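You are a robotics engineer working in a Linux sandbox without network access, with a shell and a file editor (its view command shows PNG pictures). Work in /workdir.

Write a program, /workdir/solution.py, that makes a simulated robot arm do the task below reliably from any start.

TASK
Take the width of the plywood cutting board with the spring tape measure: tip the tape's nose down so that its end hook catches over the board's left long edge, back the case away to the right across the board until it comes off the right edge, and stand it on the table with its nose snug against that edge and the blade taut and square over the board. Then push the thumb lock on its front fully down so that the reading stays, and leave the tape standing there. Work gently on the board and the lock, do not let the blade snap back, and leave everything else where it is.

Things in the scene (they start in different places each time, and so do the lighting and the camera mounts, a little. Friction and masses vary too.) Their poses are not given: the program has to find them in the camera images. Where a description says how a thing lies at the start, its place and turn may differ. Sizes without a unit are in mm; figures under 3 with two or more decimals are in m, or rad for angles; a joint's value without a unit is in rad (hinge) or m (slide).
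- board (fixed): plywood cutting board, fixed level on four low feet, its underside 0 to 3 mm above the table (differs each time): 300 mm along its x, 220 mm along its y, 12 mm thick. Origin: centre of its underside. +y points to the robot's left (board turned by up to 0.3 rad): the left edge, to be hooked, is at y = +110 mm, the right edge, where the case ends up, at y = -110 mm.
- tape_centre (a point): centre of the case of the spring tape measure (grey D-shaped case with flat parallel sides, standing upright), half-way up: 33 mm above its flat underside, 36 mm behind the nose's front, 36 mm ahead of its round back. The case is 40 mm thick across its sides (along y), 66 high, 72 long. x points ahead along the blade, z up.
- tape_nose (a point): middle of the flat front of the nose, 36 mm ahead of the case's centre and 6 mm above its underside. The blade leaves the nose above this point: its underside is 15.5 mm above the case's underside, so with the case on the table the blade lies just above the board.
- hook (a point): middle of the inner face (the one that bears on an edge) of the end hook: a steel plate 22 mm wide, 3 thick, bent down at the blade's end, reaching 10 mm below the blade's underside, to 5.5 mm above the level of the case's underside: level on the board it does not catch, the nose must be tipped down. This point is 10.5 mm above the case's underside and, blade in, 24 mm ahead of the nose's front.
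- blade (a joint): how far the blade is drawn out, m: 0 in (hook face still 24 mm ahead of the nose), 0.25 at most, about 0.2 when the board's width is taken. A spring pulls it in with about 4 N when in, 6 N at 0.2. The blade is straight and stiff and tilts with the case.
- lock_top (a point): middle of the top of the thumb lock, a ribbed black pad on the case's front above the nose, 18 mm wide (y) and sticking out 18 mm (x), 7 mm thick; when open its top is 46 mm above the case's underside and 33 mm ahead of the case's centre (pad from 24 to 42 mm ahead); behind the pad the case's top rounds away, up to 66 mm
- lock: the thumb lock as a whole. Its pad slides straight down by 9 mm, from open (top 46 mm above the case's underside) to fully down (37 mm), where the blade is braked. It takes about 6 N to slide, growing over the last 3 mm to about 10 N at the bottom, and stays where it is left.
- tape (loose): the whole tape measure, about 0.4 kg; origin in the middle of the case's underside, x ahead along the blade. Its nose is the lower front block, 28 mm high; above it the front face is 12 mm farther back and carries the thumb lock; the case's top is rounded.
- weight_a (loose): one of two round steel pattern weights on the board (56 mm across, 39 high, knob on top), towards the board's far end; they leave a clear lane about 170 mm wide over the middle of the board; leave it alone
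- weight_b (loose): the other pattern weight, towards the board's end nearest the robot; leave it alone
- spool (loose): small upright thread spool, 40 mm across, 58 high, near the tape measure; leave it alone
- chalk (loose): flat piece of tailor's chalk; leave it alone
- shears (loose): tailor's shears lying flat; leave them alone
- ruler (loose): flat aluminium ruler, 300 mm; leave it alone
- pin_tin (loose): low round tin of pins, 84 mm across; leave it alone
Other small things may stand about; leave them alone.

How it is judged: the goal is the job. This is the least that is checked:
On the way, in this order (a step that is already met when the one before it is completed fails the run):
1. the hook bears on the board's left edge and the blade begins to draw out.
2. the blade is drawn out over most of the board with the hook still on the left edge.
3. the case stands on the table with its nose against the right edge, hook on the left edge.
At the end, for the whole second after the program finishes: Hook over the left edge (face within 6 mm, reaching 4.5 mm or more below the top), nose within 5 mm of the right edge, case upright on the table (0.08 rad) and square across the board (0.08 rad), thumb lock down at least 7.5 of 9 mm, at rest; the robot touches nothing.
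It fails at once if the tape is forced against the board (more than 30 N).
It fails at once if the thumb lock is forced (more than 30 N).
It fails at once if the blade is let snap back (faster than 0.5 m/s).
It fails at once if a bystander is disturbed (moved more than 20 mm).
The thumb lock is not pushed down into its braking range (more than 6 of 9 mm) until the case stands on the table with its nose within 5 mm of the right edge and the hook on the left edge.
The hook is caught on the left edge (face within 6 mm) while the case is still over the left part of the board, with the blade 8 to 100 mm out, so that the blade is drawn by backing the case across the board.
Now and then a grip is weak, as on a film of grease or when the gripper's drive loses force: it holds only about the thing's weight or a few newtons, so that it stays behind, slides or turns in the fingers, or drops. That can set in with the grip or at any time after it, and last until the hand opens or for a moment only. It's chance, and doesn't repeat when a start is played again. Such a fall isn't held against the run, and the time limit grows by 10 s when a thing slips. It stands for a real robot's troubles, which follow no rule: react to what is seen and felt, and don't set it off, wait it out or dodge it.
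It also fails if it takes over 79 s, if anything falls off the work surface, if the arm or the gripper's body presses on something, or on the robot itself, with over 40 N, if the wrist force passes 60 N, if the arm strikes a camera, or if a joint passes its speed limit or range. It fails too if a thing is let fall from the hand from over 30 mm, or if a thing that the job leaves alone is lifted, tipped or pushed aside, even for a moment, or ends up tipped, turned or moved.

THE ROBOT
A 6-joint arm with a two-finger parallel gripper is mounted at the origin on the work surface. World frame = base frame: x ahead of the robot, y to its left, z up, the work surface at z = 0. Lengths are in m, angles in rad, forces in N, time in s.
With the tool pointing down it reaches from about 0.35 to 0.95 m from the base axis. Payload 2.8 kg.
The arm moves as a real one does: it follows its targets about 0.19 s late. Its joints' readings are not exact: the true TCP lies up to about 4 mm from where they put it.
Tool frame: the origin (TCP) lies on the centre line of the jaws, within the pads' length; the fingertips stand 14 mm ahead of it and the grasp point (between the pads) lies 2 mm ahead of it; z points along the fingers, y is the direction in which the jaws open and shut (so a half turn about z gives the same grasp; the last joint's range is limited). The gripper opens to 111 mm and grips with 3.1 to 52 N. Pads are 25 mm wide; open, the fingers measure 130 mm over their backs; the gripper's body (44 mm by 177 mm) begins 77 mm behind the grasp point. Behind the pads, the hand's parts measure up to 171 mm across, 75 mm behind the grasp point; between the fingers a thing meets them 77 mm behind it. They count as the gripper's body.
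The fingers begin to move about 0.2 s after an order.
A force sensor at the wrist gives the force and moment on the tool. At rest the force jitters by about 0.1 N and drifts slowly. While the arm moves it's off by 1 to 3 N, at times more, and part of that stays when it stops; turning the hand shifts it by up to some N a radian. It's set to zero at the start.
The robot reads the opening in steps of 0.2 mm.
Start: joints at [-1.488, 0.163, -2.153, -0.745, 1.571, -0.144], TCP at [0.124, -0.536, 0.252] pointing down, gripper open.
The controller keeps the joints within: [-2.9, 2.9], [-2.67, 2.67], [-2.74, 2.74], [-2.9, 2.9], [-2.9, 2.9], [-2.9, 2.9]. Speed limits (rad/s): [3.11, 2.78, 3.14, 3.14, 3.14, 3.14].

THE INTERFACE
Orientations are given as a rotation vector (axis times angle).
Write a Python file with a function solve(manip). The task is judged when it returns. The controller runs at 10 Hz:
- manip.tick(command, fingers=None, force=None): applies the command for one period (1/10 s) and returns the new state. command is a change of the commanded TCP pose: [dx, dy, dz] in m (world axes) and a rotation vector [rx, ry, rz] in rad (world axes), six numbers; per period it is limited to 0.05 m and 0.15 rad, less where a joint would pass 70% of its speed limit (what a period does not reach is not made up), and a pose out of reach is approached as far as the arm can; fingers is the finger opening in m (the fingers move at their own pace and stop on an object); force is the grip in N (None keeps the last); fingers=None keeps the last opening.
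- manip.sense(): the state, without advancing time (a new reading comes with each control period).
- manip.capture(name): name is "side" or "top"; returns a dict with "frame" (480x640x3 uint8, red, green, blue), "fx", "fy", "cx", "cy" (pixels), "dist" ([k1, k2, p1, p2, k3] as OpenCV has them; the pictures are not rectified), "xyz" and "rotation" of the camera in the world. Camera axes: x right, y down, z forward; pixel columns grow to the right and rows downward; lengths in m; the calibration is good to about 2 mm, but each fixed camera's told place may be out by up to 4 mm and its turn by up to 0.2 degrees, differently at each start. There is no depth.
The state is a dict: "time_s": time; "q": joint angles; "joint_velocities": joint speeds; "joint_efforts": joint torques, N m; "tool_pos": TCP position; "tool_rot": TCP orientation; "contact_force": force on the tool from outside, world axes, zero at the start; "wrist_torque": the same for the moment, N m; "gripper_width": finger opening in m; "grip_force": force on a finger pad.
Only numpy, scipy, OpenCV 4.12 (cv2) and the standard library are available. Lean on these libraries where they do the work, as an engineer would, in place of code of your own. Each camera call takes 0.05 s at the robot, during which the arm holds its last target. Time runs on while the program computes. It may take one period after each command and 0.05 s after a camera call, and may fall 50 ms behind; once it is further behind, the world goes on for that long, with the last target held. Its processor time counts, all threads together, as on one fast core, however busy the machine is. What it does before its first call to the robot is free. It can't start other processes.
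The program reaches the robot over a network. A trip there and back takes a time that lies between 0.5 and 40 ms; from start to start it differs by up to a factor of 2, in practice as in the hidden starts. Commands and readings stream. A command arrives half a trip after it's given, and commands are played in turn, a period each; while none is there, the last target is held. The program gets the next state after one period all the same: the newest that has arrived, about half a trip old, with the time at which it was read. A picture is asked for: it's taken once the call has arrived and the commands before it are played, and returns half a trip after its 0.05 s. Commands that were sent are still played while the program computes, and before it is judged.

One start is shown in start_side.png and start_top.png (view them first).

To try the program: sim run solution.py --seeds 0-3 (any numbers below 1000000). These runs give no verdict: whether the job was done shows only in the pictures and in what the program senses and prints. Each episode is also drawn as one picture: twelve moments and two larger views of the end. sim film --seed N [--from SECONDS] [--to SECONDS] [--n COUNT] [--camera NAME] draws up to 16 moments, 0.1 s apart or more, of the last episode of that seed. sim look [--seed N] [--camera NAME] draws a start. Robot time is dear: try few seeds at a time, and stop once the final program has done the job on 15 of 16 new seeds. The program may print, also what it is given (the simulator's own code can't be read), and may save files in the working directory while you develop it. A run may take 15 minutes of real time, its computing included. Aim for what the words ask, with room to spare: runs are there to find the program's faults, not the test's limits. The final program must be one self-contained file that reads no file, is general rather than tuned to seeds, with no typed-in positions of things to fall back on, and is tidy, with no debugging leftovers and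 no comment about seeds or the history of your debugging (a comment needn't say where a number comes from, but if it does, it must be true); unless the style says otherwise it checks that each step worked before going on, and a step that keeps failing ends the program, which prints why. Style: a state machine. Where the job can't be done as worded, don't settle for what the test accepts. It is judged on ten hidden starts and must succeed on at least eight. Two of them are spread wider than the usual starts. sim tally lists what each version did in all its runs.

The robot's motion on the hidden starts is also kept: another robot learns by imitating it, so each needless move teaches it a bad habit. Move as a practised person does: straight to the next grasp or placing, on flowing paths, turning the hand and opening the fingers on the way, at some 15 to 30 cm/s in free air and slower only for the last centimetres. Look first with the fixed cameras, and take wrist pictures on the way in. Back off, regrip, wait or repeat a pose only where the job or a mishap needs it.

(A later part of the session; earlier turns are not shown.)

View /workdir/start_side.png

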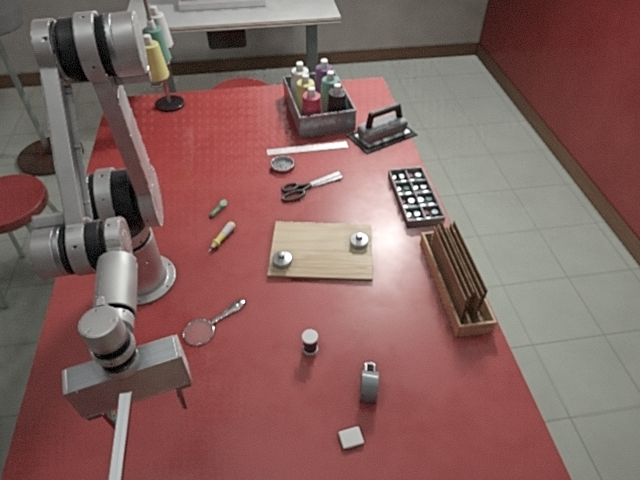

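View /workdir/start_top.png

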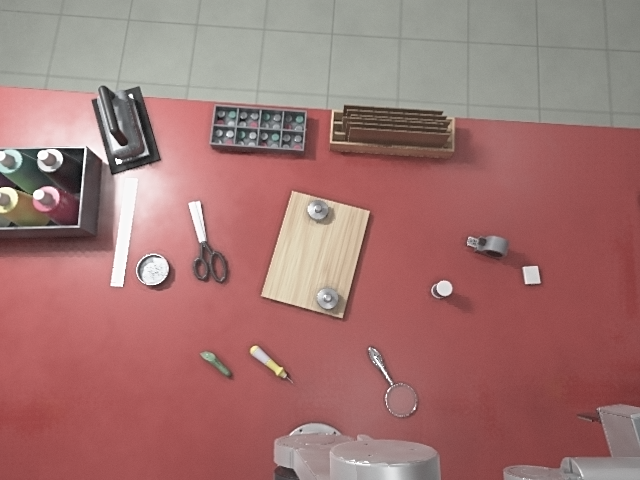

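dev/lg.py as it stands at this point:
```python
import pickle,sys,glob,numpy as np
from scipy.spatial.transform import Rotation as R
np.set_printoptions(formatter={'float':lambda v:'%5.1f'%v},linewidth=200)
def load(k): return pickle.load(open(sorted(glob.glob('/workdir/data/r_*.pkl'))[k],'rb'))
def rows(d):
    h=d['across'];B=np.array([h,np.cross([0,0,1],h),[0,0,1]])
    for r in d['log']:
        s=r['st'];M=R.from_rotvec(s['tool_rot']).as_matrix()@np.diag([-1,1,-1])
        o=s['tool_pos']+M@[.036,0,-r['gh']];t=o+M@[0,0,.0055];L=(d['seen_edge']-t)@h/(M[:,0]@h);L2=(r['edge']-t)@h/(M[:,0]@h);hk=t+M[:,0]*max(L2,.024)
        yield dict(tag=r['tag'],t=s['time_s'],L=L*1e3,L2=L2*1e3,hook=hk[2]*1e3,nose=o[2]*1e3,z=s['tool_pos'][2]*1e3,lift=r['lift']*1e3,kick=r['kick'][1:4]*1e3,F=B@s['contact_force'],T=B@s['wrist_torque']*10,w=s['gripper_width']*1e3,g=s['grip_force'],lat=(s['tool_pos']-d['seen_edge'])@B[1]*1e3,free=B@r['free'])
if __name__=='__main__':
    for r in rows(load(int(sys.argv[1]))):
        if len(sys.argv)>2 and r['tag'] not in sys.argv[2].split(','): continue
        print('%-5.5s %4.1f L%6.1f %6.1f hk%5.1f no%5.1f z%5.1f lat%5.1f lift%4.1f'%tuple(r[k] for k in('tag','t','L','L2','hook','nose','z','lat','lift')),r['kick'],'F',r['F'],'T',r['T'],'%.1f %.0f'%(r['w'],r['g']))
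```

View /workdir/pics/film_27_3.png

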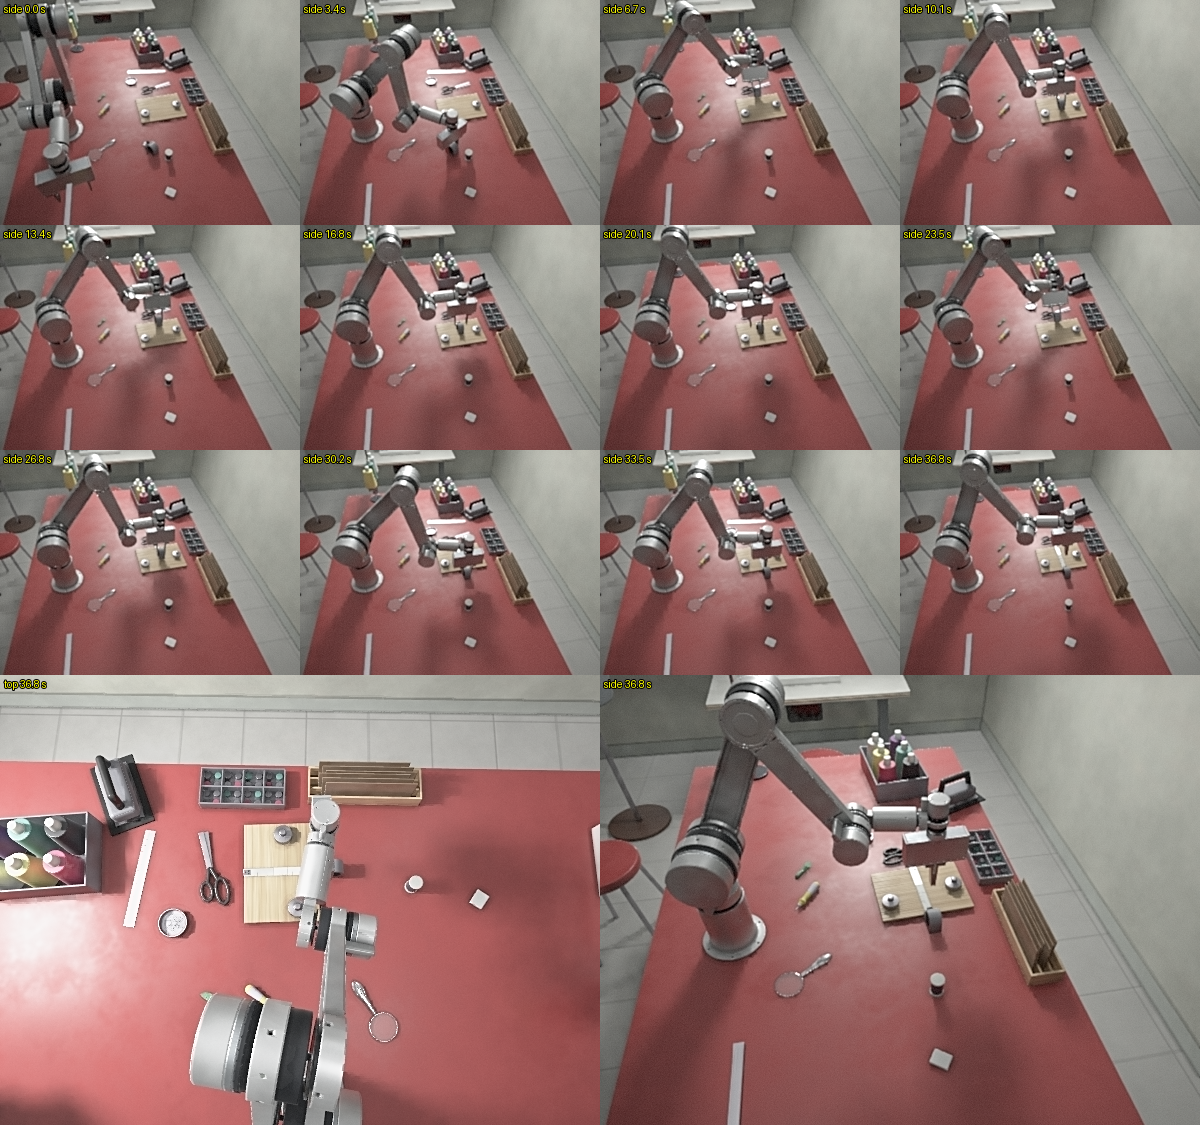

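```bash
cd /workdir; python3 dev/lg.py -1 | awk '$2>5.5 && $2<19'
```

```text
carry  5.6 L 136.4  136.4 hk 16.7 no 79.4 z127.3 lat 39.8 lift 0.0 [  0.0   0.0   0.0] F [ -0.4  -0.8  -4.4] T [  0.9  -7.0   0.2] 39.8 45
carry  5.7 L 113.3  113.3 hk 20.4 no 75.6 z124.1 lat 31.4 lift 0.0 [  0.0   0.0   0.0] F [ -0.1   0.2  -3.5] T [  0.7  -7.6  -0.0] 39.8 45
carry  5.8 L  90.1   90.1 hk 21.4 no 67.4 z116.3 lat 24.3 lift 0.0 [  0.0   0.0   0.0] F [  0.0   0.0  -4.1] T [  0.7  -8.7  -0.0] 39.8 45
hook   5.9 L  66.6   66.6 hk 24.3 no 59.4 z108.6 lat 17.5 lift 0.0 [  0.0   0.0   0.0] F [  0.1   0.2  -5.1] T [  0.6  -9.5   0.0] 39.8 45
hook   6.0 L  43.8   43.8 hk 30.9 no 53.8 z103.3 lat 10.9 lift 0.0 [  0.0   0.0   0.0] F [  0.6  -0.4  -4.9] T [  0.0 -10.3   0.2] 39.8 45
hook   6.1 L  25.1   25.1 hk 38.0 no 49.9 z 99.6 lat  5.8 lift 0.0 [  0.0   0.0   0.0] F [  0.3   0.2  -4.4] T [ -0.1 -10.8   0.1] 39.8 45
hook   6.2 L  13.3   13.3 hk 34.5 no 46.1 z 95.9 lat  2.7 lift 0.0 [  0.0   0.0   0.0] F [  0.2  -0.1  -4.7] T [ -0.1 -10.8   0.1] 39.8 45
hook   6.3 L   8.5    8.5 hk 30.0 no 41.8 z 91.6 lat  1.2 lift 0.0 [  0.0   0.0   0.0] F [  0.9   0.0  -4.3] T [ -0.3 -10.4   0.0] 39.8 45
hook   6.4 L   8.0    8.0 hk 24.5 no 36.4 z 86.2 lat  0.5 lift 0.0 [  0.0   0.0   0.0] F [  0.5  -0.3  -4.8] T [ -0.4 -10.3   0.3] 39.8 45
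hook   6.5 L   9.0    9.0 hk 18.6 no 30.6 z 80.4 lat  1.3 lift 0.0 [  0.0   0.0   0.0] F [ -0.2  -0.1  -4.8] T [ -0.2 -10.6   0.0] 39.8 45
hook   6.6 L   9.8    9.8 hk 13.7 no 25.8 z 75.7 lat  2.3 lift 0.0 [  0.0   0.0   0.0] F [ -0.2   0.7  -5.3] T [  0.3 -10.5  -0.5] 39.8 45
hook   6.7 L   9.3    9.3 hk 11.4 no 23.4 z 73.3 lat  1.5 lift 0.1 [  0.0   0.0   0.0] F [  0.4  -0.0  -4.7] T [ -0.3 -10.3   0.1] 39.8 45
hook   6.8 L   9.2    9.2 hk  9.7 no 21.8 z 71.6 lat  0.8 lift 0.1 [  0.0   0.0   0.0] F [  0.2  -0.1  -4.7] T [ -0.2 -10.3   0.0] 39.8 45
hook   6.9 L   8.8    8.8 hk  8.7 no 20.7 z 70.5 lat  0.1 lift 0.2 [  0.0   0.0   0.0] F [  0.1   0.2  -5.0] T [ -0.1 -10.4  -0.1] 39.8 45
hook   7.0 L   8.5    8.5 hk  8.8 no 20.8 z 70.7 lat -0.9 lift 0.1 [ -7.0   0.0   0.0] F [  0.0   0.2  -4.9] T [ -0.0 -10.2  -0.1] 39.8 45
hook   7.1 L   8.0    8.0 hk  9.9 no 21.9 z 71.7 lat -2.3 lift-0.0 [ -6.3   0.0   0.0] F [  0.6  -0.1  -4.5] T [ -0.2 -11.0  -0.1] 39.8 45
hook   7.2 L  11.2   11.2 hk  9.5 no 21.4 z 71.3 lat -1.9 lift-0.3 [ -5.7   0.0   0.0] F [ -0.1   0.1  -4.8] T [  0.0 -10.5   0.1] 39.8 45
hook   7.3 L  16.2   16.2 hk  8.5 no 20.5 z 70.3 lat -1.1 lift-0.6 [ -5.1   0.0   0.0] F [ -0.1   0.1  -5.0] T [  0.0 -10.4  -0.0] 39.8 45
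hook   7.4 L  21.0   21.0 hk  8.2 no 20.1 z 69.9 lat -1.0 lift-0.8 [ -4.6   0.0   0.0] F [ -0.0   0.2  -4.9] T [ -0.1 -10.3   0.1] 39.8 45
hook   7.5 L  23.6   23.6 hk  8.2 no 19.9 z 69.7 lat -0.8 lift-0.9 [ -4.1   0.0   0.0] F [  0.1   0.3  -5.0] T [ -0.1 -10.5  -0.0] 39.8 45
hook   7.6 L  24.7   24.7 hk  8.4 no 20.2 z 69.9 lat -0.9 lift-1.1 [ -3.7   0.0   0.0] F [  2.1  -0.2  -5.5] T [ -0.2 -15.3   0.2] 39.8 45
hook   7.7 L  25.3   25.3 hk  8.7 no 20.4 z 69.9 lat -0.8 lift-1.2 [ -3.3   0.0   0.0] F [  4.0   0.3  -5.9] T [ -0.1 -19.5   0.1] 39.8 45
draw   7.8 L  26.7   27.3 hk  8.0 no 20.3 z 69.8 lat -0.8 lift-1.4 [ -3.0   0.0   0.0] F [  4.7   0.4  -5.1] T [  0.1 -19.9   0.1] 39.8 45
draw   7.9 L  27.9   28.6 hk  7.6 no 20.1 z 69.4 lat -0.8 lift-1.6 [ -2.7   0.0   0.0] F [  5.1   0.8  -3.9] T [  0.9 -20.4  -0.2] 39.8 45
draw   8.0 L  29.1   29.7 hk  7.3 no 19.9 z 68.9 lat -0.9 lift-1.8 [ -2.4   0.0   0.0] F [  5.9   0.8  -3.0] T [  1.4 -20.7  -0.4] 39.8 45
draw   8.1 L  30.3   30.9 hk  7.1 no 19.7 z 68.5 lat -0.9 lift-2.0 [ -2.2   0.0   0.0] F [  5.8   0.2  -3.1] T [  0.4 -20.7  -0.1] 39.8 45
draw   8.2 L  31.6   32.2 hk  6.8 no 19.5 z 68.0 lat -0.9 lift-2.1 [ -2.0   0.0   0.0] F [  5.7   0.4  -3.3] T [  0.1 -20.3   0.0] 39.8 45
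draw   8.3 L  33.2   33.7 hk  6.6 no 19.3 z 67.6 lat -0.9 lift-2.2 [ -1.8   0.0   0.0] F [  6.1   0.6  -3.0] T [ -0.0 -20.0   0.0] 39.8 45
draw   8.4 L  34.8   35.4 hk  6.3 no 19.2 z 67.1 lat -0.8 lift-2.2 [ -1.6   0.0   0.0] F [  5.7  -0.1  -2.8] T [ -0.2 -19.8  -0.0] 39.8 45
draw   8.5 L  36.6   37.1 hk  6.1 no 19.0 z 66.7 lat -0.8 lift-2.3 [ -1.4   0.0   0.0] F [  5.6   0.0  -3.0] T [ -0.2 -19.4   0.1] 39.8 45
draw   8.6 L  38.5   39.0 hk  5.8 no 19.0 z 66.3 lat -0.8 lift-2.3 [ -1.3   0.0   0.0] F [  5.5  -0.5  -3.4] T [ -0.5 -19.2   0.1] 39.8 45
draw   8.7 L  40.5   41.0 hk  5.6 no 18.9 z 65.9 lat -0.8 lift-2.3 [ -1.2   0.0   0.0] F [  5.9  -0.1  -2.8] T [ -0.4 -19.2   0.2] 39.8 45
draw   8.8 L  42.7   43.3 hk  5.4 no 18.9 z 65.6 lat -0.7 lift-2.3 [ -1.1   0.0   0.0] F [  5.7  -0.2  -3.1] T [ -0.8 -18.8   0.2] 39.8 45
draw   8.9 L  45.3   45.8 hk  5.2 no 19.0 z 65.4 lat -0.7 lift-2.2 [ -0.9   0.0   0.0] F [ -0.9  -0.3  -2.5] T [ -0.6  -4.6   0.7] 39.8 45
draw   9.0 L  47.9   48.5 hk  4.7 no 18.7 z 64.7 lat -0.4 lift-2.2 [ -0.9   0.0   0.0] F [  4.3  -1.2  -4.7] T [ -2.0 -16.2  -0.1] 39.8 45
draw   9.1 L  50.7   51.3 hk  4.5 no 18.7 z 64.4 lat -0.4 lift-2.1 [ -0.8   0.0   0.0] F [  4.8  -1.3  -5.1] T [ -3.0 -15.9   0.1] 39.8 45
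draw   9.2 L  53.7   54.3 hk  4.2 no 18.8 z 64.1 lat -0.2 lift-2.0 [ -0.7   0.0   0.0] F [  4.4  -1.2  -5.2] T [ -2.6 -15.4  -0.2] 39.8 45
draw   9.3 L  56.9   57.4 hk  4.0 no 18.8 z 63.8 lat -0.1 lift-1.8 [ -0.6   0.0   0.0] F [  4.4  -0.6  -5.5] T [ -2.1 -14.9  -0.2] 39.8 45
draw   9.4 L  60.2   60.7 hk  3.9 no 18.9 z 63.6 lat  0.0 lift-1.7 [ -0.6   0.0   0.0] F [  4.3  -0.2  -5.6] T [ -1.4 -14.5  -0.1] 39.8 45
draw   9.5 L  63.7   64.3 hk  3.9 no 19.1 z 63.4 lat  0.1 lift-1.6 [ -0.5   0.0   0.0] F [  4.2   0.1  -5.8] T [ -0.6 -14.3  -0.0] 39.8 45
draw   9.6 L  67.5   68.0 hk  3.9 no 19.4 z 63.4 lat  0.1 lift-1.4 [ -0.5   0.0   0.0] F [  3.9   0.1  -5.5] T [ -0.0 -14.0  -0.1] 39.8 45
draw   9.7 L  71.5   72.0 hk  4.0 no 19.7 z 63.4 lat  0.1 lift-1.3 [ -0.4   0.0   0.0] F [  4.4   0.4  -5.9] T [  0.2 -13.9  -0.1] 39.8 45
draw   9.8 L  75.7   76.2 hk  4.1 no 20.1 z 63.4 lat  0.0 lift-1.2 [ -0.4   0.0   0.0] F [  4.6   0.2  -5.6] T [  0.1 -13.7   0.0] 39.8 45
draw   9.9 L  80.2   80.7 hk  4.1 no 20.3 z 63.3 lat -0.0 lift-1.1 [ -0.3   0.0   0.0] F [  4.4   0.3  -6.0] T [  0.1 -13.6   0.2] 39.8 45
draw  10.0 L  85.0   85.5 hk  4.2 no 20.5 z 63.1 lat -0.1 lift-1.0 [ -0.3   0.0   0.0] F [  4.4   0.1  -6.2] T [  0.1 -13.3  -0.0] 39.8 45
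draw  10.1 L  90.0   90.5 hk  4.2 no 20.6 z 62.8 lat -0.1 lift-1.0 [  6.7   0.0   0.0] F [  5.1   0.1  -6.2] T [ -0.1 -13.2  -0.1] 39.8 45
draw  10.2 L  95.4   95.9 hk  4.2 no 20.6 z 62.5 lat -0.1 lift-0.9 [  6.1   0.0   0.0] F [  4.7   0.1  -6.3] T [  0.1 -13.0  -0.1] 39.8 45
draw  10.3 L 101.0  101.6 hk  4.2 no 20.7 z 62.3 lat -0.1 lift-0.8 [  5.5   0.0   0.0] F [  4.3  -0.0  -5.8] T [ -0.1 -12.7   0.1] 39.8 45
draw  10.4 L 108.6  109.1 hk  3.9 no 21.1 z 62.4 lat -0.4 lift-0.8 [  4.9   0.0   0.0] F [ -3.0   0.3  -3.9] T [ -0.4   2.2  -0.0] 39.8 45
draw  10.5 L 114.4  114.9 hk  4.0 no 20.8 z 61.8 lat -0.2 lift-0.7 [  4.4   0.0   0.0] F [ -0.3   0.7  -4.5] T [ -0.3  -2.3  -0.0] 39.8 45
draw  10.6 L 120.8  121.3 hk  3.0 no 19.7 z 60.3 lat  0.3 lift-0.6 [  4.0   0.0   0.0] F [  0.4   0.1  -4.7] T [ -0.2  -2.5  -0.1] 39.8 45
recov 10.7 L 127.5  128.0 hk  2.1 no 18.9 z 59.2 lat  0.7 lift-0.4 [  3.6   7.0   7.0] F [ -1.2   0.4  -5.1] T [ -0.1  -1.3   0.0] 39.8 45
recov 10.8 L 128.7  129.2 hk  1.9 no 18.8 z 59.1 lat  0.7 lift-0.2 [  3.2   6.3   6.3] F [ -1.2  -0.1  -5.0] T [ -0.1  -0.8  -0.1] 39.8 45
recov 10.9 L 125.4  125.9 hk  1.7 no 18.6 z 59.0 lat  1.1 lift 0.1 [ -4.1   5.7   5.7] F [ -0.2   0.1  -4.5] T [  0.0  -1.8  -0.0] 39.8 45
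recov 11.0 L 120.5  121.0 hk  1.3 no 18.0 z 58.6 lat  1.2 lift 0.4 [ -3.7   5.1   5.1] F [ -0.1   0.3  -4.8] T [ -0.1  -2.3  -0.1] 39.8 45
recov 11.1 L 115.4  115.9 hk  2.3 no 18.9 z 59.7 lat  0.3 lift 0.8 [ -3.3   4.6   4.6] F [  0.0   0.3  -4.6] T [ -0.1  -2.5  -0.0] 39.8 45
recov 11.2 L 109.8  110.3 hk  4.8 no 21.3 z 62.4 lat -0.8 lift 1.0 [ -3.0   4.1   4.1] F [ -0.1   0.1  -4.9] T [ -0.2  -2.7   0.1] 39.8 45
recov 11.3 L 103.8  104.3 hk  7.0 no 23.4 z 64.8 lat -1.6 lift 1.0 [ -2.7   3.7   3.7] F [ -0.1   0.0  -4.7] T [ -0.2  -2.8   0.0] 39.8 45
recov 11.4 L  98.0   98.5 hk  7.9 no 24.3 z 66.0 lat -1.8 lift 0.8 [ -2.4   3.3   3.3] F [  0.1   0.1  -4.3] T [ -0.2  -3.0   0.0] 39.8 45
recov 11.5 L  92.6   93.1 hk  7.9 no 24.3 z 66.3 lat -1.7 lift 0.5 [ -2.2   3.0   3.0] F [ -0.2   0.6  -4.8] T [ -0.2  -3.3   0.0] 39.8 45
recov 11.6 L  87.6   88.1 hk  8.0 no 24.3 z 66.7 lat -1.7 lift 0.2 [  5.0   2.7   2.7] F [  0.0   0.2  -4.6] T [  0.0  -3.4   0.0] 39.8 45
recov 11.7 L  82.8   83.4 hk  8.2 no 24.4 z 67.2 lat -1.8 lift-0.1 [  4.5   2.4   2.4] F [ -0.3  -0.1  -4.6] T [ -0.0  -3.6  -0.0] 39.8 45
recov 11.8 L  78.3   78.9 hk  8.3 no 24.4 z 67.4 lat -1.9 lift-0.5 [  4.1   2.2   2.2] F [ -0.1  -0.1  -4.6] T [ -0.1  -3.8  -0.1] 39.8 45
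recov 11.9 L  74.1   74.7 hk  6.6 no 22.5 z 65.9 lat -1.3 lift-0.8 [  3.7   2.0   2.0] F [ -0.0  -0.1  -5.1] T [ -0.2  -4.1   0.2] 39.8 45
recov 12.0 L  70.2   70.8 hk  4.5 no 20.1 z 63.8 lat -0.4 lift-1.0 [  3.3   1.8   1.8] F [  0.2  -0.1  -5.2] T [ -0.1  -4.3  -0.1] 39.8 45
recov 12.1 L  66.6   67.1 hk  3.4 no 18.8 z 62.8 lat  0.0 lift-0.9 [  3.0   1.6   1.6] F [ -0.1   0.2  -4.9] T [ -0.1  -4.5  -0.1] 39.8 45
recov 12.2 L  63.0   63.6 hk  3.2 no 18.4 z 62.7 lat  0.1 lift-0.7 [  2.7   1.4   1.4] F [ -0.2  -0.0  -4.8] T [ -0.2  -4.6   0.1] 39.8 45
recov 12.3 L  59.7   60.3 hk  3.5 no 18.4 z 63.1 lat  0.1 lift-0.5 [  2.4   1.3   1.3] F [ -0.0   0.1  -4.3] T [ -0.2  -4.7  -0.1] 39.8 45
recov 12.4 L  56.6   57.1 hk  3.9 no 18.6 z 63.6 lat  0.0 lift-0.3 [  2.2   1.2   1.2] F [ -0.1  -0.1  -4.8] T [ -0.1  -5.1   0.0] 39.8 45
recov 12.5 L  53.7   54.3 hk  4.2 no 18.8 z 64.1 lat  0.0 lift-0.2 [  2.0   1.1   1.1] F [ -0.4   0.1  -4.2] T [ -0.1  -4.7  -0.0] 39.8 45
recov 12.6 L  51.1   51.7 hk  4.7 no 19.2 z 64.8 lat -0.2 lift-0.0 [  1.8   0.9   0.9] F [ -0.8  -0.3  -2.0] T [ -0.0  -3.6   0.2] 39.8 45
recov 12.7 L  48.7   49.3 hk  5.3 no 19.6 z 65.6 lat -0.5 lift 0.0 [  1.6   0.9   0.9] F [ -1.6   0.2   0.3] T [  0.1  -1.8  -0.1] 39.8 45
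recov 12.8 L  46.5   47.0 hk  5.8 no 20.0 z 66.3 lat -0.7 lift 0.4 [  1.4   0.8   0.8] F [ -2.5   0.2   2.9] T [  0.1   0.6   0.1] 39.8 45
recov 12.9 L  44.4   44.9 hk  6.2 no 20.3 z 67.0 lat -1.0 lift 1.0 [  1.3   0.7   0.7] F [ -3.2   0.4   6.0] T [  0.3   3.6  -0.1] 39.8 45
recov 13.0 L  42.5   43.1 hk  6.9 no 20.9 z 67.9 lat -1.2 lift 2.2 [  1.2   0.6   0.6] F [ -3.8  -0.1   7.9] T [  0.4   5.3  -0.1] 39.8 45
recov 13.1 L  40.8   41.4 hk  7.4 no 21.5 z 68.8 lat -1.4 lift 3.7 [  1.0   0.6   0.6] F [ -4.6   0.2  10.2] T [  0.3   7.7  -0.0] 39.8 45
recov 13.2 L  39.4   39.9 hk  7.9 no 22.0 z 69.6 lat -1.4 lift 5.4 [  0.9   0.5   0.5] F [ -5.2   0.1  12.6] T [ -0.0  10.7  -0.0] 39.8 45
recov 13.3 L  38.2   38.7 hk  8.3 no 22.6 z 70.5 lat -1.5 lift 7.6 [  0.8   0.5   0.5] F [ -6.5   0.4  15.4] T [ -0.1  14.4  -0.0] 39.8 45
recov 13.4 L  36.9   37.5 hk  8.7 no 23.1 z 71.3 lat -1.4 lift 8.0 [  0.8   0.4   0.4] F [ -6.7  -0.6  18.3] T [ -1.2  17.6   0.3] 39.8 45
recov 13.5 L  33.7   34.3 hk 10.6 no 23.1 z 71.2 lat -0.6 lift 8.0 [  0.7   0.4   0.4] F [  0.2   0.1  -0.8] T [  0.4  -6.8  -0.2] 39.8 45
recov 13.6 L  31.1   31.6 hk 14.7 no 25.6 z 73.5 lat -0.2 lift 8.0 [  0.6   0.3   0.3] F [  0.4   0.1  -5.7] T [ -0.4  -8.3   0.1] 39.8 45
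recov 13.7 L  32.0   32.5 hk 20.3 no 31.2 z 79.0 lat  0.5 lift 8.0 [  0.6   0.3   0.3] F [  0.2   0.0  -4.7] T [ -0.3  -7.6   0.2] 39.8 45
recov 13.8 L  34.6   35.2 hk 26.4 no 37.8 z 85.2 lat  1.2 lift 8.0 [  0.5   0.3   0.3] F [ -0.2   0.7  -4.2] T [  0.1  -7.2  -0.1] 39.8 45
recov 13.9 L  37.4   38.0 hk 32.3 no 43.4 z 90.1 lat  1.0 lift 8.0 [  0.4   0.2   0.2] F [ -0.3   0.3  -4.3] T [ -0.2  -6.2  -0.0] 39.8 45
recov 14.0 L  40.4   40.9 hk 35.7 no 45.7 z 91.2 lat  0.7 lift 8.0 [  0.4   0.2   0.2] F [  0.3   0.4  -4.0] T [ -0.2  -5.6   0.0] 39.8 45
recov 14.1 L  44.3   44.8 hk 36.8 no 45.1 z 89.1 lat  1.0 lift 8.0 [  0.4   0.2   0.2] F [  0.4   1.4  -4.0] T [ -0.3  -4.4   0.0] 39.8 45
recov 14.2 L  48.6   49.1 hk 38.1 no 44.1 z 86.2 lat  1.2 lift 8.0 [  0.3   0.2   0.2] F [  0.2   0.7  -4.4] T [ -0.2  -3.3  -0.0] 39.8 45
recov 14.3 L  53.2   53.7 hk 41.2 no 44.3 z 84.2 lat  0.8 lift 8.0 [  0.3   0.2   0.2] F [ -0.1   0.3  -5.0] T [ -0.2  -2.0  -0.1] 39.8 45
recov 14.4 L  57.8   58.3 hk 45.3 no 45.4 z 83.2 lat  0.1 lift 8.0 [  0.3   0.1   0.1] F [ -0.5   0.0  -4.7] T [ -0.1  -0.7   0.1] 39.8 45
recov 14.5 L  61.6   62.1 hk 49.2 no 46.7 z 83.1 lat -0.9 lift 8.0 [  0.2   0.1   0.1] F [ -0.1  -0.0  -4.3] T [ -0.2   0.1  -0.1] 39.8 45
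recov 14.6 L  63.6   64.1 hk 50.4 no 46.3 z 81.8 lat -1.5 lift 8.0 [  0.2   0.1   0.1] F [ -0.6   0.0  -4.4] T [ -0.2   0.3  -0.1] 39.8 45
recov 14.7 L  64.1   64.6 hk 48.0 no 43.2 z 78.1 lat -1.1 lift 8.0 [  0.2   0.1   0.1] F [ -0.4   0.1  -4.6] T [ -0.1   0.5   0.0] 39.8 45
recov 14.8 L  63.9   64.4 hk 44.3 no 39.1 z 73.9 lat -0.2 lift 8.0 [  0.2   0.1   0.1] F [  0.3   0.2  -4.7] T [  0.1   0.3  -0.0] 39.8 45
recov 14.9 L  63.9   64.4 hk 41.4 no 36.1 z 70.8 lat  0.1 lift 8.0 [  0.2   0.1   0.1] F [ -0.4   0.2  -4.6] T [  0.0   0.4   0.0] 39.8 45
recov 15.0 L  64.0   64.5 hk 39.3 no 34.0 z 68.7 lat  0.1 lift 8.0 [  0.1   0.1   0.1] F [  0.2   0.0  -4.7] T [ -0.1   0.5  -0.0] 39.8 45
recov 15.1 L  64.2   64.7 hk 37.4 no 32.0 z 66.7 lat  0.0 lift 8.0 [  0.1   0.1   0.1] F [ -0.4   0.2  -4.6] T [ -0.1   0.5  -0.0] 39.8 45
recov 15.2 L  64.3   64.8 hk 35.4 no 30.0 z 64.7 lat  0.1 lift 8.0 [  0.1   0.1   0.1] F [ -0.1  -0.1  -4.2] T [ -0.1   0.3  -0.0] 39.8 45
recov 15.3 L  64.4   64.9 hk 33.3 no 27.9 z 62.6 lat  0.2 lift 8.0 [  0.1   0.1   0.1] F [ -0.1   0.2  -4.6] T [ -0.2   0.5  -0.1] 39.8 45
recov 15.4 L  64.4   64.9 hk 31.2 no 25.8 z 60.5 lat  0.4 lift 8.0 [  0.1   0.0   0.0] F [ -0.0  -0.0  -4.5] T [ -0.0   0.4  -0.0] 39.8 45
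recov 15.5 L  64.4   64.9 hk 29.1 no 23.7 z 58.4 lat  0.5 lift 8.0 [  0.1   0.0   0.0] F [ -0.2   0.0  -4.7] T [ -0.1   0.4  -0.0] 39.8 45
recov 15.6 L  64.4   65.0 hk 27.1 no 21.7 z 56.3 lat  0.7 lift 8.0 [  0.1   0.0   0.0] F [ -0.2  -0.2  -4.7] T [ -0.1   0.4  -0.0] 39.8 45
recov 15.7 L  64.4   65.0 hk 25.0 no 19.6 z 54.3 lat  0.9 lift 8.0 [  0.1   0.0   0.0] F [ -0.1  -0.4  -4.3] T [ -0.1   0.5   0.2] 39.8 45
recov 15.8 L  64.4   64.9 hk 24.0 no 18.6 z 53.3 lat  0.2 lift 8.0 [  0.1   0.0   0.0] F [  1.3   6.9  16.3] T [ 15.7   2.2  -1.4] 39.8 45
recov 15.9 L  64.4   64.9 hk 23.8 no 18.4 z 53.1 lat -0.7 lift 8.0 [  0.1   0.0   0.0] F [  2.9   8.6  27.0] T [ 19.5   1.3  -1.6] 39.8 45
recov 16.0 L  64.3   64.8 hk 23.7 no 18.3 z 53.0 lat -0.8 lift 8.0 [  0.0   0.0   0.0] F [  3.6   9.7  28.9] T [ 22.4  -0.0  -1.7] 39.8 45
recov 16.1 L  64.3   64.8 hk 23.5 no 18.0 z 52.7 lat -0.6 lift 8.0 [  0.0   0.0   0.0] F [  0.1   0.2  -0.2] T [ -0.2  -0.2  -0.1] 46.5 0
recov 16.2 L  64.3   64.8 hk 23.0 no 17.5 z 52.2 lat -0.1 lift 0.0 [  0.0   0.0   0.0] F [ -0.1  -0.0  -0.3] T [ -0.2  -0.1  -0.0] 58.2 0
recov 16.3 L  64.3   64.8 hk 22.3 no 16.8 z 51.5 lat  0.2 lift 0.0 [  0.0   0.0   0.0] F [ -0.1  -0.2   0.3] T [ -0.2  -0.1  -0.1] 64.9 0
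recov 16.4 L  64.3   64.8 hk 21.3 no 15.9 z 50.5 lat  0.8 lift 0.0 [  0.0   0.0   0.0] F [ -0.4  -0.1   0.5] T [ -0.2   0.0   0.0] 65.9 0
recov 16.5 L  64.3   64.8 hk 21.9 no 16.5 z 51.1 lat  3.1 lift 0.0 [  0.0   0.0   0.0] F [ -0.2   0.5  -1.4] T [  0.0   0.1   0.0] 65.9 0
recov 16.6 L  64.3   64.8 hk 34.0 no 28.6 z 63.2 lat  2.1 lift 0.0 [  0.0   0.0   0.0] F [ -0.3  -0.2  -0.6] T [ -0.1   0.0   0.0] 65.9 0
look_ 16.7 L  64.3   64.8 hk 60.8 no 55.3 z 90.0 lat -0.6 lift 0.0 [  0.0   0.0   0.0] F [ -0.5  -0.2   0.7] T [ -0.3   0.0  -0.1] 65.9 0
look_ 16.8 L  64.9   65.4 hk 70.5 no 65.0 z 99.7 lat  0.0 lift 0.0 [  0.0   0.0   0.0] F [  0.3  -0.1  -1.3] T [  0.1  -0.2   0.1] 65.9 0
look_ 16.9 L  68.4   69.0 hk 82.1 no 76.7 z111.3 lat  0.7 lift 0.0 [  0.0   0.0   0.0] F [  1.3  -0.5   0.2] T [ -0.6  -0.5   0.0] 65.9 0
look_ 17.0 L  76.8   77.3 hk 92.6 no 87.2 z121.9 lat  7.2 lift 0.0 [  0.0   0.0   0.0] F [  0.4  -0.6   0.2] T [ -0.5  -0.4   0.1] 65.9 0
look_ 17.1 L  90.9   91.4 hk100.4 no 95.1 z129.7 lat 18.9 lift 0.0 [  0.0   0.0   0.0] F [  0.3  -0.6  -0.2] T [ -0.4  -0.3   0.0] 65.9 0
look_ 17.2 L 109.2  109.7 hk104.6 no 99.1 z133.8 lat 35.6 lift 0.0 [  0.0   0.0   0.0] F [ -0.1  -0.5  -0.9] T [ -0.0  -0.2   0.1] 65.9 0
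look_ 17.3 L 129.6  130.1 hk109.1 no103.6 z138.3 lat 52.4 lift 0.0 [  0.0   0.0   0.0] F [ -0.6  -0.4  -0.6] T [  0.0  -0.0  -0.0] 65.9 0
look_ 17.4 L 150.6  151.1 hk113.7 no108.2 z142.8 lat 69.6 lift 0.0 [  0.0   0.0   0.0] F [ -0.4   0.4  -0.7] T [ -0.0  -0.1  -0.1] 65.9 0
look_ 17.5 L 171.7  172.3 hk118.2 no112.7 z147.3 lat 86.9 lift 0.0 [  0.0   0.0   0.0] F [ -0.1   0.5  -0.6] T [  0.1  -0.2  -0.1] 65.9 0
look_ 17.6 L 193.0  193.5 hk122.8 no117.1 z151.7 lat104.4 lift 0.0 [  0.0   0.0   0.0] F [ -0.0   0.6  -0.4] T [ -0.1   0.0   0.0] 65.9 0
look_ 17.7 L 214.2  214.7 hk127.3 no121.5 z156.1 lat121.9 lift 0.0 [  0.0   0.0   0.0] F [ -0.1  -1.1   0.5] T [ -0.1  -0.0  -0.1] 65.9 0
look_ 17.8 L 235.7  236.2 hk132.0 no126.4 z161.0 lat138.9 lift 0.0 [  0.0   0.0   0.0] F [  1.2   0.8  -0.7] T [ -0.0  -0.1   0.1] 65.9 0
look_ 17.9 L 257.6  258.1 hk137.0 no132.1 z166.8 lat155.2 lift 0.0 [  0.0   0.0   0.0] F [  0.2  -0.2  -0.6] T [  0.1   0.1  -0.1] 65.9 0
look_ 18.0 L 278.6  279.1 hk141.4 no137.0 z171.8 lat171.6 lift 0.0 [  0.0   0.0   0.0] F [ -0.8   0.2   0.3] T [  0.2   0.2  -0.1] 65.9 0
look_ 18.1 L 296.5  297.0 hk145.1 no141.0 z175.8 lat186.4 lift 0.0 [  0.0   0.0   0.0] F [ -1.0   0.7  -0.1] T [  0.3   0.4  -0.1] 65.9 0
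look_ 18.2 L 309.5  310.0 hk147.7 no144.0 z178.8 lat197.1 lift 0.0 [  0.0   0.0   0.0] F [ -0.6  -0.0   0.1] T [  0.3   0.4   0.1] 65.9 0
look_ 18.3 L 316.4  316.9 hk148.9 no145.1 z180.0 lat203.7 lift 0.0 [  0.0   0.0   0.0] F [ -0.1  -0.1   0.5] T [  0.1   0.4   0.1] 65.9 0
grasp 18.9 L 318.5  318.5 hk148.6 no143.5 z178.1 lat209.9 lift 0.0 [  0.0   0.0   0.0] F [  0.0  -0.1  -0.2] T [  0.0   0.1   0.1] 65.9 0
grasp 18.9 L 318.5  318.5 hk148.7 no143.5 z178.2 lat209.9 lift 0.0 [  0.0   0.0   0.0] F [  0.1  -0.0  -0.3] T [  0.1  -0.0   0.1] 65.9 0
```

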